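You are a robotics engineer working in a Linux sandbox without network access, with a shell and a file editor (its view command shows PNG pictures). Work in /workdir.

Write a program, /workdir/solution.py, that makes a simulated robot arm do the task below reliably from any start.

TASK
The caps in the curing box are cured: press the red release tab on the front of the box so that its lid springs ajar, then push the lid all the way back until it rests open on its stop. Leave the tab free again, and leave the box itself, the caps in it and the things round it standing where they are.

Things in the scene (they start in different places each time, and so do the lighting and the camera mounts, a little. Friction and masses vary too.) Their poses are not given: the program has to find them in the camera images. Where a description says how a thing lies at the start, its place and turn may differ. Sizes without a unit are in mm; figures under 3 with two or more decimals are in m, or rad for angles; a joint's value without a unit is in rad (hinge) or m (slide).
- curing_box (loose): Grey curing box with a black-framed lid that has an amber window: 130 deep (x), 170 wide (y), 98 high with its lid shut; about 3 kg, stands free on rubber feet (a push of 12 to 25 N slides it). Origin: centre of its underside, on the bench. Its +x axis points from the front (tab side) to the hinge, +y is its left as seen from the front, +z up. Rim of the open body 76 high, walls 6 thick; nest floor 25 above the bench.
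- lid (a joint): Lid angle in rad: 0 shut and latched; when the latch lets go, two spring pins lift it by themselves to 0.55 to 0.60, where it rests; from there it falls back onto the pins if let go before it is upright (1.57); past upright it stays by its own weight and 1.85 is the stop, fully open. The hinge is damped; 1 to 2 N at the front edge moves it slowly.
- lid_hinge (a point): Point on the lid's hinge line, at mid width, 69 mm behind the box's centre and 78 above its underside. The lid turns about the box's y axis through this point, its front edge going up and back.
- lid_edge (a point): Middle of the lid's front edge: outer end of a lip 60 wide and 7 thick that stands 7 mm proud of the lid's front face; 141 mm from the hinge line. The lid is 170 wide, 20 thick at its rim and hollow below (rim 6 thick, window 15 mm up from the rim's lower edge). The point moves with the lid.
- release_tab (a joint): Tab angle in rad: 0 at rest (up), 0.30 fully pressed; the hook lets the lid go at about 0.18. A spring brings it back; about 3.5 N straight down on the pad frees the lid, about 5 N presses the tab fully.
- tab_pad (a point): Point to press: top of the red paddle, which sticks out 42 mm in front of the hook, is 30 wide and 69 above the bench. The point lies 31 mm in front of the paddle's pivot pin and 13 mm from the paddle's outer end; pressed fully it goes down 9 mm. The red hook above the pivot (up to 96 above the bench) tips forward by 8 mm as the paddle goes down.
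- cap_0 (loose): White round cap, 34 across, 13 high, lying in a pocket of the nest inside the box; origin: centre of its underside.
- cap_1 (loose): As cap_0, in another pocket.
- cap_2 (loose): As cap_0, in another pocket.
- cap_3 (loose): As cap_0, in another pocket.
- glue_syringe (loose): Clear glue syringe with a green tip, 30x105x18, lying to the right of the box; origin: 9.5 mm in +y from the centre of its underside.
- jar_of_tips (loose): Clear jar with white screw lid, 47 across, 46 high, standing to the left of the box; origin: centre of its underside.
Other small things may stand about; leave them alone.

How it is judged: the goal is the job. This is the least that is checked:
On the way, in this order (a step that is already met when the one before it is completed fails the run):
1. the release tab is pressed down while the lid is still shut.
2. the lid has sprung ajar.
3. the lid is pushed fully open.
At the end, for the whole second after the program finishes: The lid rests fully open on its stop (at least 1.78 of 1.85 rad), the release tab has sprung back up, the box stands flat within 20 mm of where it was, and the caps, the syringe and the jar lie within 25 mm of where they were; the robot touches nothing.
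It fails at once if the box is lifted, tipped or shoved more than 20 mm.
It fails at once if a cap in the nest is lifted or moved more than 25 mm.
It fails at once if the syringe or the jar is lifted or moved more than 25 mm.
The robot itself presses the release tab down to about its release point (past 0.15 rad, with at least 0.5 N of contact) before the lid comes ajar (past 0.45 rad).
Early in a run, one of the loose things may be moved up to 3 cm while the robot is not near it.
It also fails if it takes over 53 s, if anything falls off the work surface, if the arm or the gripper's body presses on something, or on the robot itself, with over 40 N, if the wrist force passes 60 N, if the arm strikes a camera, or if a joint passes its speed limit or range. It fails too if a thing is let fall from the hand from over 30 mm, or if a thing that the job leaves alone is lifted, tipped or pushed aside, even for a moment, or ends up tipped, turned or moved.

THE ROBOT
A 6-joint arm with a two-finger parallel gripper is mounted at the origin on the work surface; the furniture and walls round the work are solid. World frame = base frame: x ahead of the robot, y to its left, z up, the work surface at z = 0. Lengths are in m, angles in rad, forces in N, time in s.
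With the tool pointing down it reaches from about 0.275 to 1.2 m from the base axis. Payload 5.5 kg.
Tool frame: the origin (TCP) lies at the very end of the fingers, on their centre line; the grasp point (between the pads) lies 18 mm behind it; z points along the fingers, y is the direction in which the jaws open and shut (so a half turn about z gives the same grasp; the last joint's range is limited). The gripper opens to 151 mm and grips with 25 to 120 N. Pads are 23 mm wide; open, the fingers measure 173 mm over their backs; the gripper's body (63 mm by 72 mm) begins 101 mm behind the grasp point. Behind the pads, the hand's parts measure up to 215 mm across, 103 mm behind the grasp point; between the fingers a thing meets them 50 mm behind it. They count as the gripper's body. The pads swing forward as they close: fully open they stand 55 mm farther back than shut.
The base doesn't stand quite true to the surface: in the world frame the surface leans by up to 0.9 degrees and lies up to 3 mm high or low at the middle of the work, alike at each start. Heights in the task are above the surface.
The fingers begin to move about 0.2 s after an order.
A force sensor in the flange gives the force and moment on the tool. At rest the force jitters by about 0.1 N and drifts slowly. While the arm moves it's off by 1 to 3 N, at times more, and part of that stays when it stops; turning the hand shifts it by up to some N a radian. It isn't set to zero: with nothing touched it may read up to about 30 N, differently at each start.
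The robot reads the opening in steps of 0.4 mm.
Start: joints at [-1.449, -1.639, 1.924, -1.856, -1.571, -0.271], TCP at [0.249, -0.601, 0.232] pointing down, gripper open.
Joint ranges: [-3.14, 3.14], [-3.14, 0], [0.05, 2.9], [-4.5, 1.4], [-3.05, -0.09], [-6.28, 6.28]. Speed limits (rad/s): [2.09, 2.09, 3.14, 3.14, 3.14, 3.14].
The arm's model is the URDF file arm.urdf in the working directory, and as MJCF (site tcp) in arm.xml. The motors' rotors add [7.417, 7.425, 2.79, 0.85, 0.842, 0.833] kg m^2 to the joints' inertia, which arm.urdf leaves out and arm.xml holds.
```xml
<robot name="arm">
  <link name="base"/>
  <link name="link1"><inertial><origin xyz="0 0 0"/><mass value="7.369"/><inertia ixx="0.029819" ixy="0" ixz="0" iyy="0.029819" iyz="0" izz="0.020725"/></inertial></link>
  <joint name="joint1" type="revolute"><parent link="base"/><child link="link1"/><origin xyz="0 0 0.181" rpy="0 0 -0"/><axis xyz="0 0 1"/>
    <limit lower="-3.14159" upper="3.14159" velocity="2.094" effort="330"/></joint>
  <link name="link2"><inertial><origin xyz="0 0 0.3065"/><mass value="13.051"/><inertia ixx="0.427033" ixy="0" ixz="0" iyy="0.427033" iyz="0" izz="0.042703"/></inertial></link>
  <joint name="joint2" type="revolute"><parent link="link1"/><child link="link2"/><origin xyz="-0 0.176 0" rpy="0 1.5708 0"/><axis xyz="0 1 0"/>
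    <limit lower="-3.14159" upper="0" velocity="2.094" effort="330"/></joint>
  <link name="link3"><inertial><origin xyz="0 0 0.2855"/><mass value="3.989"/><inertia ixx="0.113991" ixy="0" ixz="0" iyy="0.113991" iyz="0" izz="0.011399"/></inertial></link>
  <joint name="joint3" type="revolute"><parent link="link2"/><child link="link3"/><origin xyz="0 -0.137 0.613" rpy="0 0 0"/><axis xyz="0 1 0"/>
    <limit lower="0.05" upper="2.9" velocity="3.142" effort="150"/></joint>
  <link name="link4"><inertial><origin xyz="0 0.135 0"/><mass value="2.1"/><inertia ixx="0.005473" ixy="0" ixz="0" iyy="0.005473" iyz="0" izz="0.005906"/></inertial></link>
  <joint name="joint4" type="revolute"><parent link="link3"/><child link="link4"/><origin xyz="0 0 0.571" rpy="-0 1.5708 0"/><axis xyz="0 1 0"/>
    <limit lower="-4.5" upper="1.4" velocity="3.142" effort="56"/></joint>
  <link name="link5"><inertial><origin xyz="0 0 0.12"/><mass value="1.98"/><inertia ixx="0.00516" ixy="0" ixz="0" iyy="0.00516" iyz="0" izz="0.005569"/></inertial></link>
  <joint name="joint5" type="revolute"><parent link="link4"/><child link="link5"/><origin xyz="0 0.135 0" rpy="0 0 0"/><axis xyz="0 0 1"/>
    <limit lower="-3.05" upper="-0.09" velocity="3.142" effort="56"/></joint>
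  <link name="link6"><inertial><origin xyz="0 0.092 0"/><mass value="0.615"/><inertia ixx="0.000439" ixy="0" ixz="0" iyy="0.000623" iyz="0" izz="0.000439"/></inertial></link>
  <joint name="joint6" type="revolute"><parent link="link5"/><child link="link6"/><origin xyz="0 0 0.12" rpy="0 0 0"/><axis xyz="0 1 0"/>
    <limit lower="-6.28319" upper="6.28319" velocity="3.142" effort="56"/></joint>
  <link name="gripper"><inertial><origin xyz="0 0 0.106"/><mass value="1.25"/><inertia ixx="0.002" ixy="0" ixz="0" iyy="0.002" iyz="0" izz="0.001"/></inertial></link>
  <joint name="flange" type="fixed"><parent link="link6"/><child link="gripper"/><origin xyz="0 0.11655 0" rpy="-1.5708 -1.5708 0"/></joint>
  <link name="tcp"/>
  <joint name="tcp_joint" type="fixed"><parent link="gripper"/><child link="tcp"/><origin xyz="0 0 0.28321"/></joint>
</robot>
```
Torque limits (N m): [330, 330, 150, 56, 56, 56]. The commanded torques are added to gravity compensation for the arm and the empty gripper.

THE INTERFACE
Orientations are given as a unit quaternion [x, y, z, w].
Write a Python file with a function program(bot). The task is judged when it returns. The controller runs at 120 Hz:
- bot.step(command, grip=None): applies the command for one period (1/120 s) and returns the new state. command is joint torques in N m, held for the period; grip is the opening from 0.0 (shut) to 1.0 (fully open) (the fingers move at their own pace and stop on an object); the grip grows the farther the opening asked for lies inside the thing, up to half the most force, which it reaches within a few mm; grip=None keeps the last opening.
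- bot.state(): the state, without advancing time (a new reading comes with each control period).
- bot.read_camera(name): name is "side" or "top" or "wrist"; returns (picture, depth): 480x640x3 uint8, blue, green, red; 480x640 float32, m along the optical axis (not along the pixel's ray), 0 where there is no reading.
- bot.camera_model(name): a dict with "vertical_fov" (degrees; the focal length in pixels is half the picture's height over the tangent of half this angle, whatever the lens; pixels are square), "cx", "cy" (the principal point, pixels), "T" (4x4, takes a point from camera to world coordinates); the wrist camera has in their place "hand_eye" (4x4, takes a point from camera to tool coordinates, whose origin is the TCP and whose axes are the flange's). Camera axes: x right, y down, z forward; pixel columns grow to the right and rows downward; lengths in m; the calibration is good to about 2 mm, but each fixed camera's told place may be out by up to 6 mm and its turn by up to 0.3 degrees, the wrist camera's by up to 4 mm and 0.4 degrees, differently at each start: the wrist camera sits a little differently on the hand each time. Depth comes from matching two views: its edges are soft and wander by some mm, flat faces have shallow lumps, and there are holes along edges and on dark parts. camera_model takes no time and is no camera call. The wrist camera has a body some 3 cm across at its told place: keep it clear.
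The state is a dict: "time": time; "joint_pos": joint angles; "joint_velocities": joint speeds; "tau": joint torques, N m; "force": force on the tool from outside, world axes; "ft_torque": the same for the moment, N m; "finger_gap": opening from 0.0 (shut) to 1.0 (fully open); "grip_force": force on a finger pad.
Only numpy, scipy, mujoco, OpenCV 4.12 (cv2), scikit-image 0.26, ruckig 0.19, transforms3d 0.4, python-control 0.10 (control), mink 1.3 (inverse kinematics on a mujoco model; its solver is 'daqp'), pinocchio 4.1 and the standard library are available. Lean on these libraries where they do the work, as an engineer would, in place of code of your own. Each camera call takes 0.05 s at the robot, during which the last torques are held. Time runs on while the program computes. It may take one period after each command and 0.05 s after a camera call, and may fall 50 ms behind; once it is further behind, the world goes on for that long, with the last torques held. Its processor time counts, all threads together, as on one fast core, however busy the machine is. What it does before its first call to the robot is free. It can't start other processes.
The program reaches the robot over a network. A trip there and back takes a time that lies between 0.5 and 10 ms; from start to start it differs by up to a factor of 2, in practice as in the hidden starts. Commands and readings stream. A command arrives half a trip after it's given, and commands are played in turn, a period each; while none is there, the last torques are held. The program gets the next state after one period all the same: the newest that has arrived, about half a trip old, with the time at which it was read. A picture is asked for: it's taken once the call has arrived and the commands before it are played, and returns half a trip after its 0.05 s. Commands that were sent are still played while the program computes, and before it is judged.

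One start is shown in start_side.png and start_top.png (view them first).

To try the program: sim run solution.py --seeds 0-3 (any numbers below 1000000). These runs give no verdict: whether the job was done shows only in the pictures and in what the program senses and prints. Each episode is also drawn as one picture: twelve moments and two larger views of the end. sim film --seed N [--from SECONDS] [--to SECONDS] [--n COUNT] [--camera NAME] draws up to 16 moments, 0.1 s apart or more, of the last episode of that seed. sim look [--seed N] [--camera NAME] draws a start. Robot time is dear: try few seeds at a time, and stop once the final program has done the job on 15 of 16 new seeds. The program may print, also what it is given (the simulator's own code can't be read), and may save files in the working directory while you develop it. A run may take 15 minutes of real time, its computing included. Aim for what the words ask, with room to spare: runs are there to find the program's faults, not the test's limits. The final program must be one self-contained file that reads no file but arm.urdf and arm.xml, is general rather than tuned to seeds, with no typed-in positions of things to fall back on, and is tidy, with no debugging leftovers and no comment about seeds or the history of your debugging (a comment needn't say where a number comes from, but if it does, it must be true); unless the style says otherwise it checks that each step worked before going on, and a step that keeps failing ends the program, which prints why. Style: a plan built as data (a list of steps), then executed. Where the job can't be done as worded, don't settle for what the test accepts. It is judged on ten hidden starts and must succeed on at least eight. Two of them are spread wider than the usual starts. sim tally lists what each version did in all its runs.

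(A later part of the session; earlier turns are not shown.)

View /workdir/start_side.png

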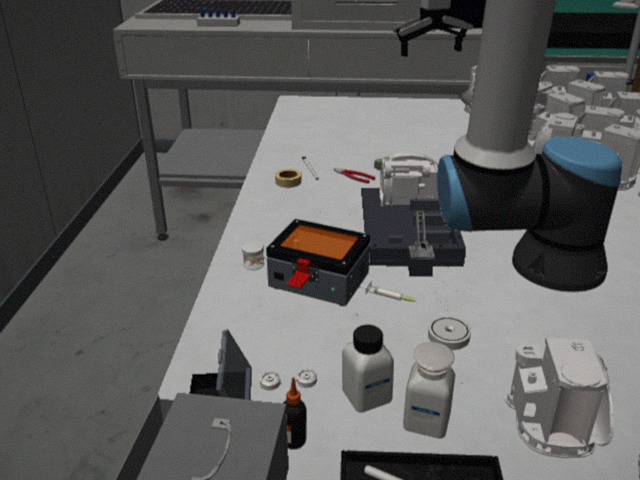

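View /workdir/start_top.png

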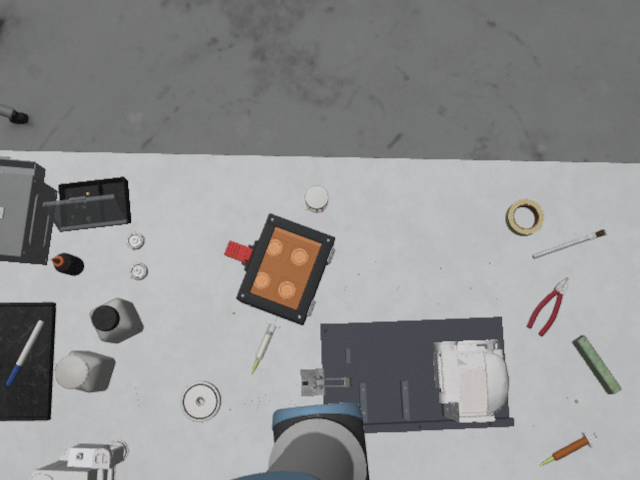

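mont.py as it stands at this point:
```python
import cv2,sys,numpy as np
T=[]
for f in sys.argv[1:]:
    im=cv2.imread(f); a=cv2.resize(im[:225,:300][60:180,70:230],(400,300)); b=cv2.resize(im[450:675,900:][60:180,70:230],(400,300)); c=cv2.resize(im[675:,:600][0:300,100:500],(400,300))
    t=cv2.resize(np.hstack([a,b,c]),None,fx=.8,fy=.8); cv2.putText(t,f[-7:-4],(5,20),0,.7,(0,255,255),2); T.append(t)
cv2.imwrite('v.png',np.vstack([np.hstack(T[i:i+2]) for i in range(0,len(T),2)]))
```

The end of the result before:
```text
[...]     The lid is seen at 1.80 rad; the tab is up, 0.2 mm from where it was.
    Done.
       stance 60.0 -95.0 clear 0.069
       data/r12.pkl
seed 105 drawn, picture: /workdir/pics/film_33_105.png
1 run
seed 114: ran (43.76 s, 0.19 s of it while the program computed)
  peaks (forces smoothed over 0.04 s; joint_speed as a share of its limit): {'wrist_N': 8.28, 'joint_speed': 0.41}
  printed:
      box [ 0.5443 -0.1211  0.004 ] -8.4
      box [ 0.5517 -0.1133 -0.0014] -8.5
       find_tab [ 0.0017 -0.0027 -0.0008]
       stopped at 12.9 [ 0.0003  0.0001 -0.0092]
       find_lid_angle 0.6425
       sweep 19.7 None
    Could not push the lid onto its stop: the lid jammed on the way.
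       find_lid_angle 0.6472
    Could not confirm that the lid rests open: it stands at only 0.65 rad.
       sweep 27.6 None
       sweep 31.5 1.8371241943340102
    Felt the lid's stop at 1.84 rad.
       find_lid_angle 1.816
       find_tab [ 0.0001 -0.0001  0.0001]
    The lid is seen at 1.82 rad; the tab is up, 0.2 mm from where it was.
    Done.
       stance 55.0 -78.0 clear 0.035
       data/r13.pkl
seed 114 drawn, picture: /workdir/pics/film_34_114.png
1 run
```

```bash
cd /workdir; sim run solution.py --seeds 200-207 | grep -v -e drawn -e printed; python3 mont.py $(ls pics/film_*_20[0-7].png)
```

View /workdir/v.png

```text
seed 200: ran (32.97 s)
  peaks (forces smoothed over 0.04 s; joint_speed as a share of its limit): {'wrist_N': 8.39, 'joint_speed': 0.41}
    Felt the lid's stop at 1.82 rad.
    The lid is seen at 1.81 rad; the tab is up, 0.1 mm from where it was.
    Done.
seed 201: ran (33.97 s)
  peaks (forces smoothed over 0.04 s; joint_speed as a share of its limit): {'wrist_N': 8.67, 'joint_speed': 0.41}
    Felt the lid's stop at 1.84 rad.
    The lid is seen at 1.81 rad; the tab is up, 0.1 mm from where it was.
    Done.
seed 202: ran (33.15 s)
  peaks (forces smoothed over 0.04 s; joint_speed as a share of its limit): {'wrist_N': 8.19, 'joint_speed': 0.41}
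    Felt the lid's stop at 1.85 rad.
    The lid is seen at 1.80 rad; the tab is up, 0.2 mm from where it was.
    Done.
seed 203: ran (33.56 s)
  peaks (forces smoothed over 0.04 s; joint_speed as a share of its limit): {'wrist_N': 8.28, 'joint_speed': 0.41}
    Felt the lid's stop at 1.84 rad.
    The lid is seen at 1.80 rad; the tab is up, 0.4 mm from where it was.
    Done.
seed 204: ran (33.32 s)
  peaks (forces smoothed over 0.04 s; joint_speed as a share of its limit): {'wrist_N': 8.05, 'joint_speed': 0.41}
    Felt the lid's stop at 1.83 rad.
    The lid is seen at 1.79 rad; the tab is up, 0.1 mm from where it was.
    Done.
seed 205: ran (32.38 s)
  peaks (forces smoothed over 0.04 s; joint_speed as a share of its limit): {'wrist_N': 9.2, 'joint_speed': 0.41}
    Felt the lid's stop at 1.78 rad.
    The lid is seen at 1.79 rad; the tab is up, 0.2 mm from where it was.
    Done.
seed 206: ran (33.28 s)
  peaks (forces smoothed over 0.04 s; joint_speed as a share of its limit): {'wrist_N': 9.02, 'joint_speed': 0.41}
    Felt the lid's stop at 1.81 rad.
    The lid is seen at 1.80 rad; the tab is up, 0.6 mm from where it was.
    Done.
seed 207: ran (32.82 s)
  peaks (forces smoothed over 0.04 s; joint_speed as a share of its limit): {'wrist_N': 8.24, 'joint_speed': 0.41}
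    Felt the lid's stop at 1.80 rad.
    The lid is seen at 1.81 rad; the tab is up, 0.2 mm from where it was.
    Done.
8 run
```

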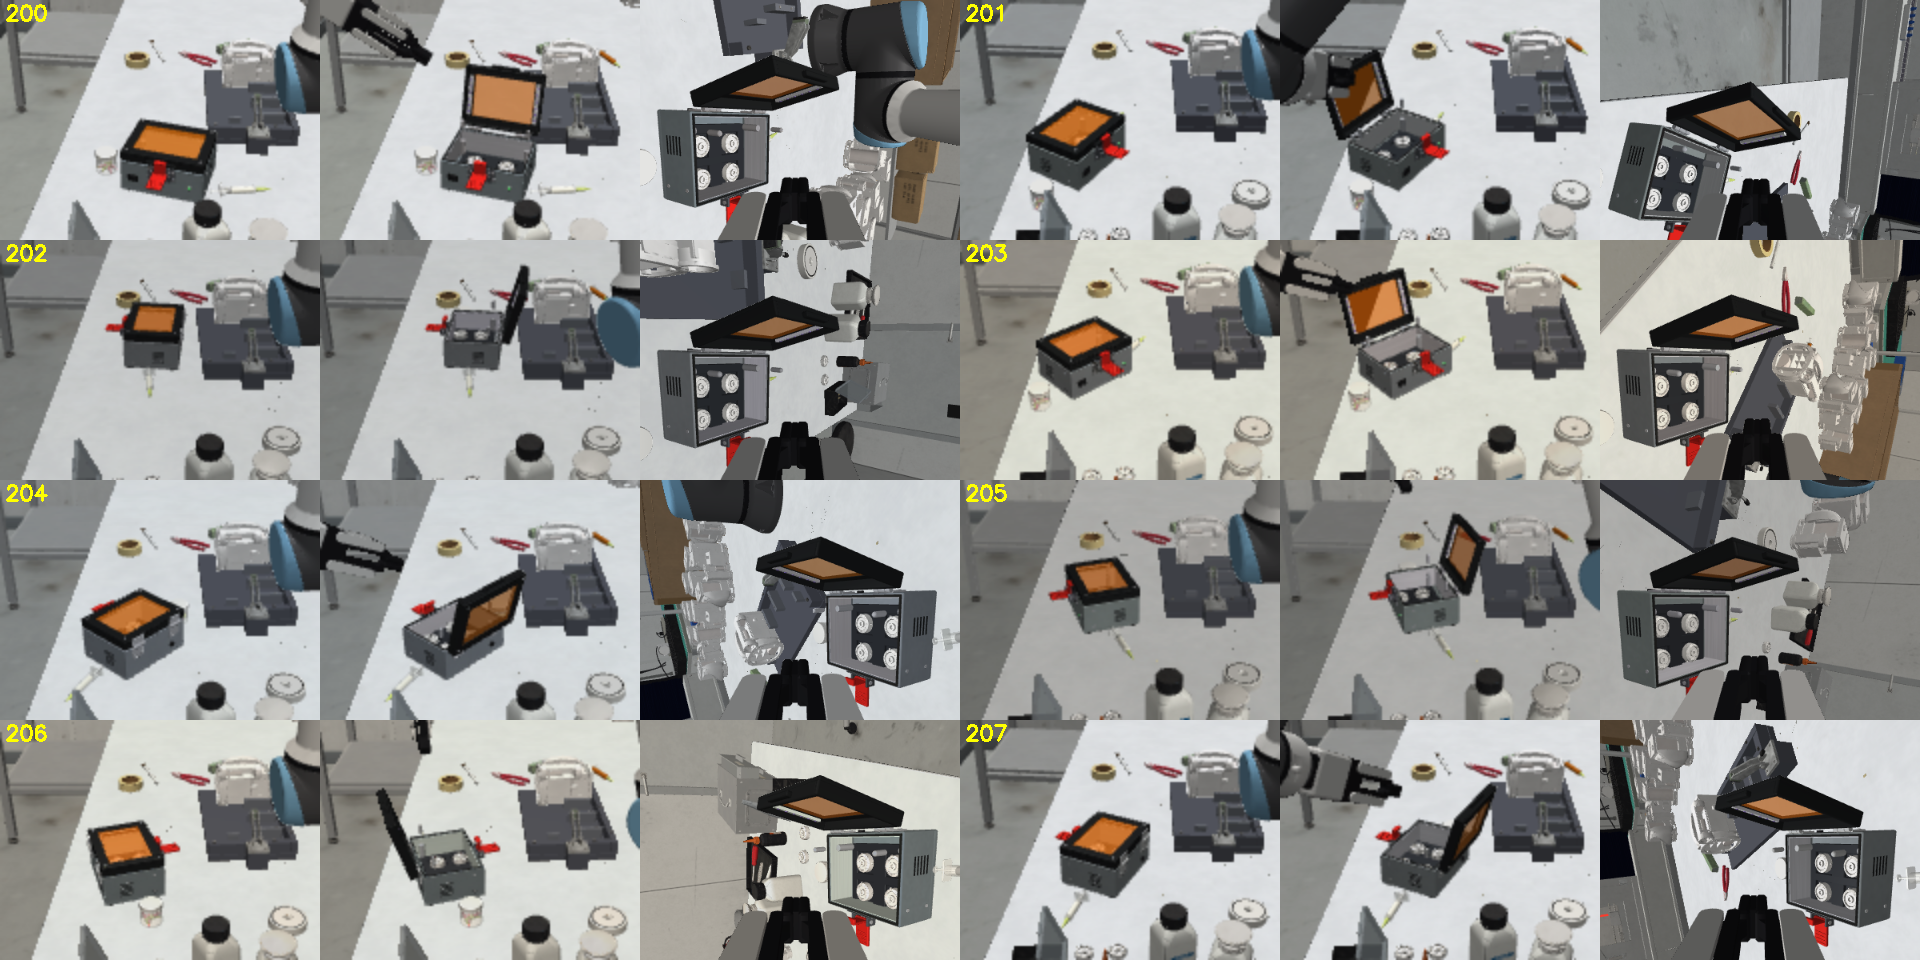

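```bash
cd /workdir; cat > t8.py <<'E'
import pickle
from solution import *
for f in ('r7','r9','r11','r12','r13'):
    log,views,box,R=pickle.load(open(f'data/{f}.pkl','rb')); out=[]
    for v in (views[3 if f!='r12' else 5],views[-1] if f in('r7','r9') else views[-2]):
        V=View(*v); P=apply(np.linalg.inv(box),V.points(cv2.erode(V.amber.astype(np.uint8),np.ones((11,11),np.uint8))>0)); P=P[(abs(P[:,1])<.07)&(P[:,2]>.09)&(abs(P[:,0])<.14)]
        if len(P)<50: out.append(None); continue
        u=np.linalg.svd(P[:,[0,2]]-P[:,[0,2]].mean(0),full_matrices=False)[2][0]; u*=np.sign(u[1]); out.append((len(P),round(float(np.arctan2(u[1],-u[0])),3)))
    print(f,out)
E
python3 t8.py; sim run solution.py --seeds 208-215 | grep -v -e drawn -e printed; python3 mont.py $(ls pics/film_*_2{08,09,10,11,12,13,14,15}.png)
```

View /workdir/v.png

```bash
cd /workdir; sim tally; sed -n 1,60p solution.py; sed -n '/^def program/,$p' solution.py; python3 -m pyflakes solution.py 2>&1 | head
```

```text
r7 [(8090, 0.583), (5765, 1.846)]
r9 [(9143, 0.59), (5682, 1.85)]
r11 [(8290, 0.579), (623, 1.822)]
r12 [(7695, 0.578), (562, 1.862)]
r13 [(18411, 0.585), None]
seed 208: ran (33.06 s)
  peaks (forces smoothed over 0.04 s; joint_speed as a share of its limit): {'wrist_N': 8.22, 'joint_speed': 0.41}
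    Felt the lid's stop at 1.81 rad.
    The lid is seen at 1.79 rad; the tab is up, 0.2 mm from where it was.
    Done.
seed 209: ran (33.71 s)
  peaks (forces smoothed over 0.04 s; joint_speed as a share of its limit): {'wrist_N': 8.19, 'joint_speed': 0.41}
    Felt the lid's stop at 1.83 rad.
    The lid is seen at 1.81 rad; the tab is up, 0.4 mm from where it was.
    Done.
seed 210: ran (34.8 s)
  peaks (forces smoothed over 0.04 s; joint_speed as a share of its limit): {'wrist_N': 8.34, 'joint_speed': 0.41}
    Felt the lid's stop at 1.87 rad.
    The lid is seen at 1.84 rad; the tab is up, 0.3 mm from where it was.
    Done.
seed 211: ran (33.47 s)
  peaks (forces smoothed over 0.04 s; joint_speed as a share of its limit): {'wrist_N': 9.21, 'joint_speed': 0.41}
    Felt the lid's stop at 1.82 rad.
    The lid is seen at 1.82 rad; the tab is up, 0.2 mm from where it was.
    Done.
seed 212: ran (34.23 s)
  peaks (forces smoothed over 0.04 s; joint_speed as a share of its limit): {'wrist_N': 8.36, 'joint_speed': 0.41}
    Felt the lid's stop at 1.87 rad.
    The lid is seen at 1.81 rad; the tab is up, 0.1 mm from where it was.
    Done.
seed 213: ran (33.88 s)
  peaks (forces smoothed over 0.04 s; joint_speed as a share of its limit): {'wrist_N': 9.06, 'joint_speed': 0.41}
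    Felt the lid's stop at 1.84 rad.
    The lid is seen at 1.83 rad; the tab is up, 0.4 mm from where it was.
    Done.
seed 214: ran (33.3 s)
  peaks (forces smoothed over 0.04 s; joint_speed as a share of its limit): {'wrist_N': 8.79, 'joint_speed': 0.41}
    Felt the lid's stop at 1.82 rad.
    The lid is seen at 1.81 rad; the tab is up, 0.3 mm from where it was.
    Done.
seed 215: ran (33.85 s)
  peaks (forces smoothed over 0.04 s; joint_speed as a share of its limit): {'wrist_N': 8.79, 'joint_speed': 0.41}
    Felt the lid's stop at 1.84 rad.
    The lid is seen at 1.81 rad; the tab is up, 0.4 mm from where it was.
    Done.
8 run
```

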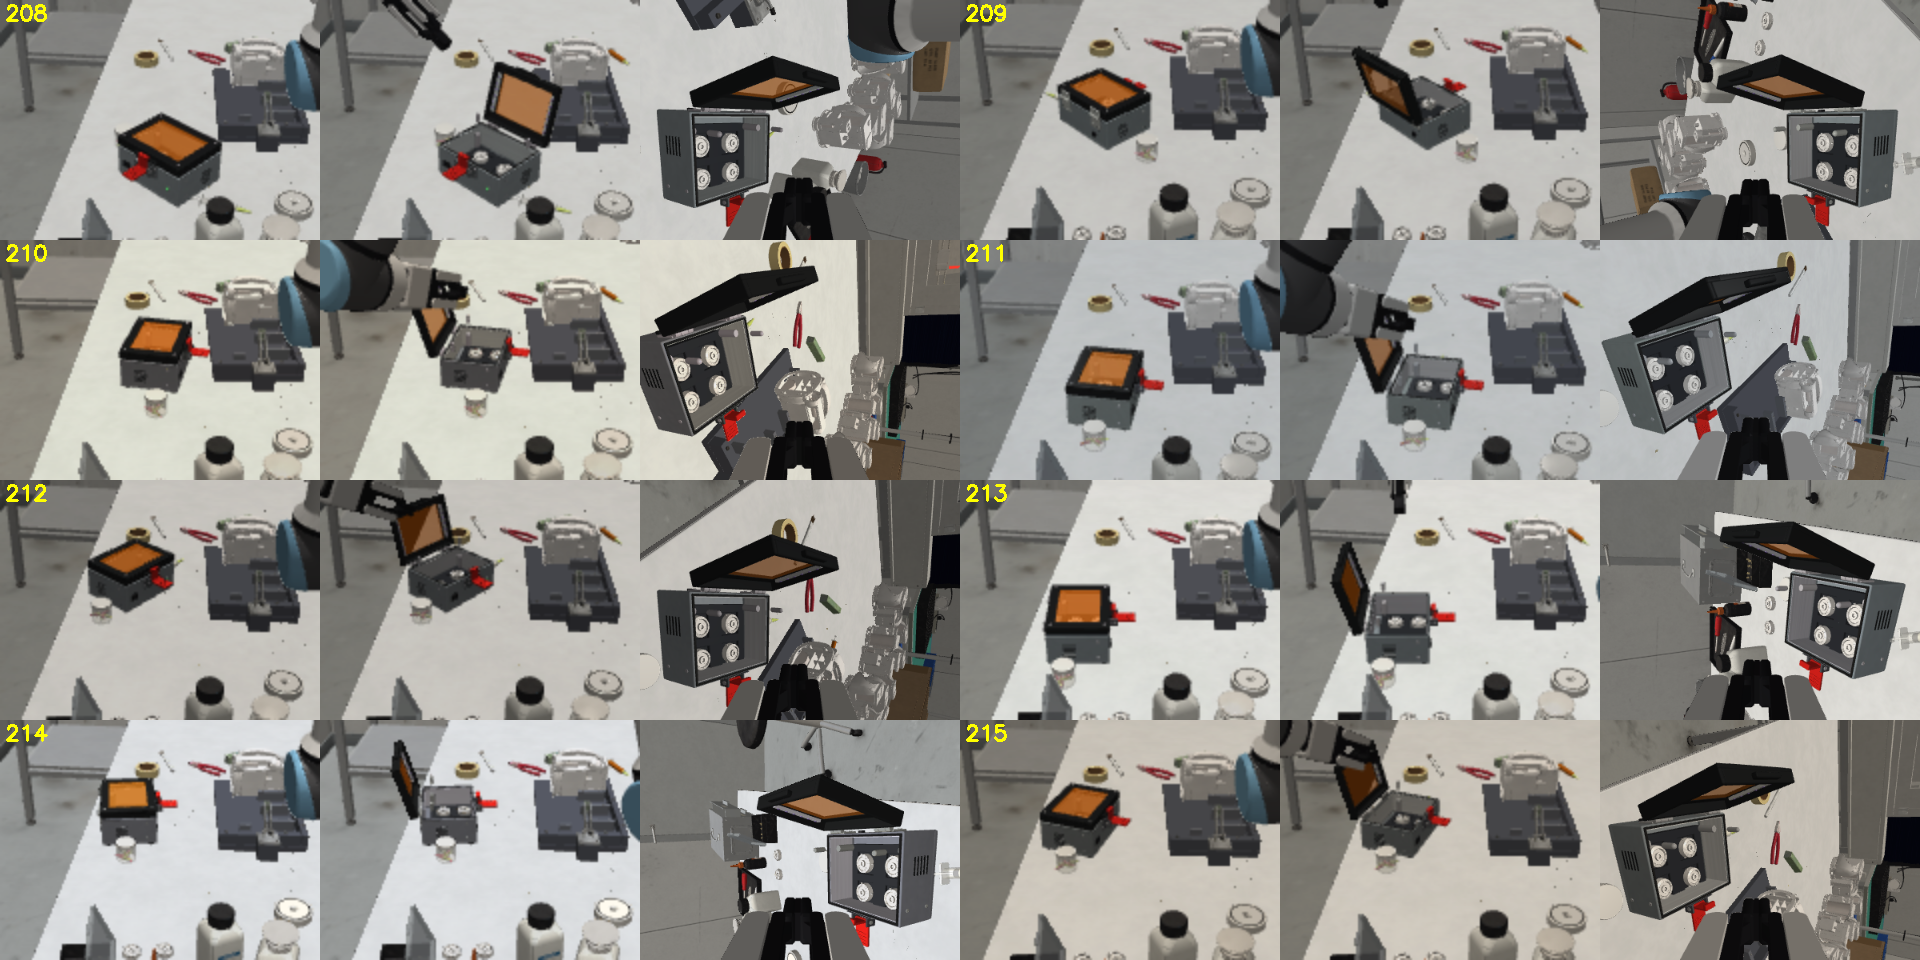

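```text
versions 1-2: 5 runs
version 3, probe.py: 1 runs, on seeds 3; peak wrist force 2 N, highest fall 0 mm, largest shift of a thing to be left alone 0 mm
version 4, probe.py: 1 runs, on seeds 3; peak wrist force 1 N, highest fall 0 mm, largest shift of a thing to be left alone 0 mm
version 5, dev.py: 1 runs, on seeds 3; peak wrist force 10 N, highest fall 0 mm, largest shift of a thing to be left alone 0 mm
version 6, dev.py: 3 runs, on seeds 0-2; peak wrist force 62 N, highest fall 0 mm, largest shift of a thing to be left alone 0 mm
version 7, dev.py: 1 runs, on seeds 1; peak wrist force 60 N, highest fall 0 mm, largest shift of a thing to be left alone 0 mm
version 8, dev.py: 2 runs, on seeds 1-2; peak wrist force 8 N, highest fall 0 mm, largest shift of a thing to be left alone 0 mm
version 9, probe.py: 1 runs, on seeds 7; peak wrist force 1 N, highest fall 0 mm, largest shift of a thing to be left alone 0 mm
version 10, solution.py: 16 runs, on seeds 100-115; peak wrist force 34 N, highest fall 0 mm, largest shift of a thing to be left alone 0 mm
version 11, dev.py: 1 runs, on seeds 113; peak wrist force 8 N, highest fall 0 mm, largest shift of a thing to be left alone 0 mm
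version 12, fault1.py: 1 runs, on seeds 105; peak wrist force 8 N, highest fall 0 mm, largest shift of a thing to be left alone 0 mm
version 13, fault2.py: 1 runs, on seeds 114; peak wrist force 8 N, highest fall 0 mm, largest shift of a thing to be left alone 0 mm
version 14, solution.py as it stands: 16 runs, on seeds 200-215; peak wrist force 9 N, highest fall 0 mm, largest shift of a thing to be left alone 0 mm
"""Open the curing box: press its release tab, then push the lid back onto its stop.

The shut fingers serve as one blunt finger. The hand comes in from one side of the box,
leaning far over: that keeps the elbow ahead of the air hose that hangs over the base, leaves
room for the lid to spring up, and lets the finger reach under the lid's side rim.

Box frame: origin at the centre of the underside, x from tab to hinge, z up. Units: m, rad, N, s.
"""
from collections import Counter, namedtuple
from itertools import product

import cv2
import mink
import mujoco
import numpy as np
from ruckig import InputParameter, Ruckig, Trajectory
from scipy.interpolate import CubicSpline
from scipy.spatial import cKDTree
from scipy.spatial.distance import cdist
from scipy.spatial.transform import Rotation

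DT = 1 / 120
UP = np.array([0.0, 0.0, 1.0])

# The box, in its own frame.
HINGE = np.array([0.069, 0.0, 0.078])
LID_LENGTH, LID_HALF_WIDTH, LID_THICKNESS = 0.134, 0.085, 0.02
LID_RIM, LID_HOLLOW = 0.006, 0.015
LID_AJAR, LID_STOP = 0.57, 1.85
WINDOW_SIZE, WINDOW_HEIGHT = np.array([0.094, 0.133]), 0.096
TAB_PAD = np.array([-0.109, 0.0, 0.069])
TAB_END = TAB_PAD[0] - 0.013

# The shut hand as blocks: half size in tool x and y, and from where to where behind the TCP.
HAND = [(0.0115, 0.011, 0.0, 0.042), (0.013, 0.018, 0.042, 0.055), (0.021, 0.034, 0.055, 0.12)]

# Fixed keep-out of the cell: centre line of the air hose where it passes the elbow (world frame).
HOSE = CubicSpline([0.55, 0.65, 0.75, 0.85, 1.05],
                   [[-0.243, 0.115, 0.55], [-0.143, 0.115, 0.65], [-0.078, 0.115, 0.75],
                    [-0.036, 0.115, 0.85], [0.010, 0.115, 1.05]])(np.linspace(0.55, 1.05, 51))
HOSE_RADIUS, ELBOW_RADIUS, WRIST_RADIUS, HAND_RADIUS, CAMERA_RADIUS = 0.016, 0.07, 0.06, 0.05, 0.025

# The motions.
TRAVEL_HEIGHT = 0.26     # TCP height that clears the open lid
VIEW_HEIGHT = 0.15       # TCP height for the close look at the tab
BESIDE = 0.125           # TCP distance from the box's mid plane that clears the lid's side
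PUSH_RADIUS = 0.115      # where the finger crosses the side rim, from the hinge
PUSH_REACH = 0.018       # how far the finger reaches in under the lid
PRESS_FORCE = 7.5        # takes the tab to the end of its travel
STOP_FORCE = 2.0         # tells that the lid is on its stop
BLOCKED_FORCE = 8.0      # ends any other move near the box
AMPLE_CLEARANCE = 0.04   # ends the search for a stance
ATTEMPTS = 3
LAST_RETRY = 31.0        # a retry begun later would not end in time


class StepFailed(Exception):
    """A step did not do what it should; the message says why."""


def program(bot):
    job = Job(bot)
    actions = [step.action for step in PLAN]
    failures = Counter()
    index = 0
    while index < len(PLAN):
        step = PLAN[index]
        try:
            step.action(job)
            index += 1
        except StepFailed as reason:
            failures[step.name] += 1
            print(f"Could not {step.name}: {reason}.")
            if failures[step.name] == ATTEMPTS or job.arm.state["time"] > LAST_RETRY:
                print("Giving up: no attempts or no time left.")
                break
            index = actions.index(step.retry_from or step.action)
    else:
        print("Done.")
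    job.arm.hold(0.3)
```

```bash
cd /workdir; mkdir -p scratch; for f in *.py v.png data; do [ $f = solution.py ] || mv $f scratch/; done; rm -rf __pycache__; ls
```

```text
arm.urdf
arm.xml
pics
scratch
solution.py
start_side.png
start_top.png
```

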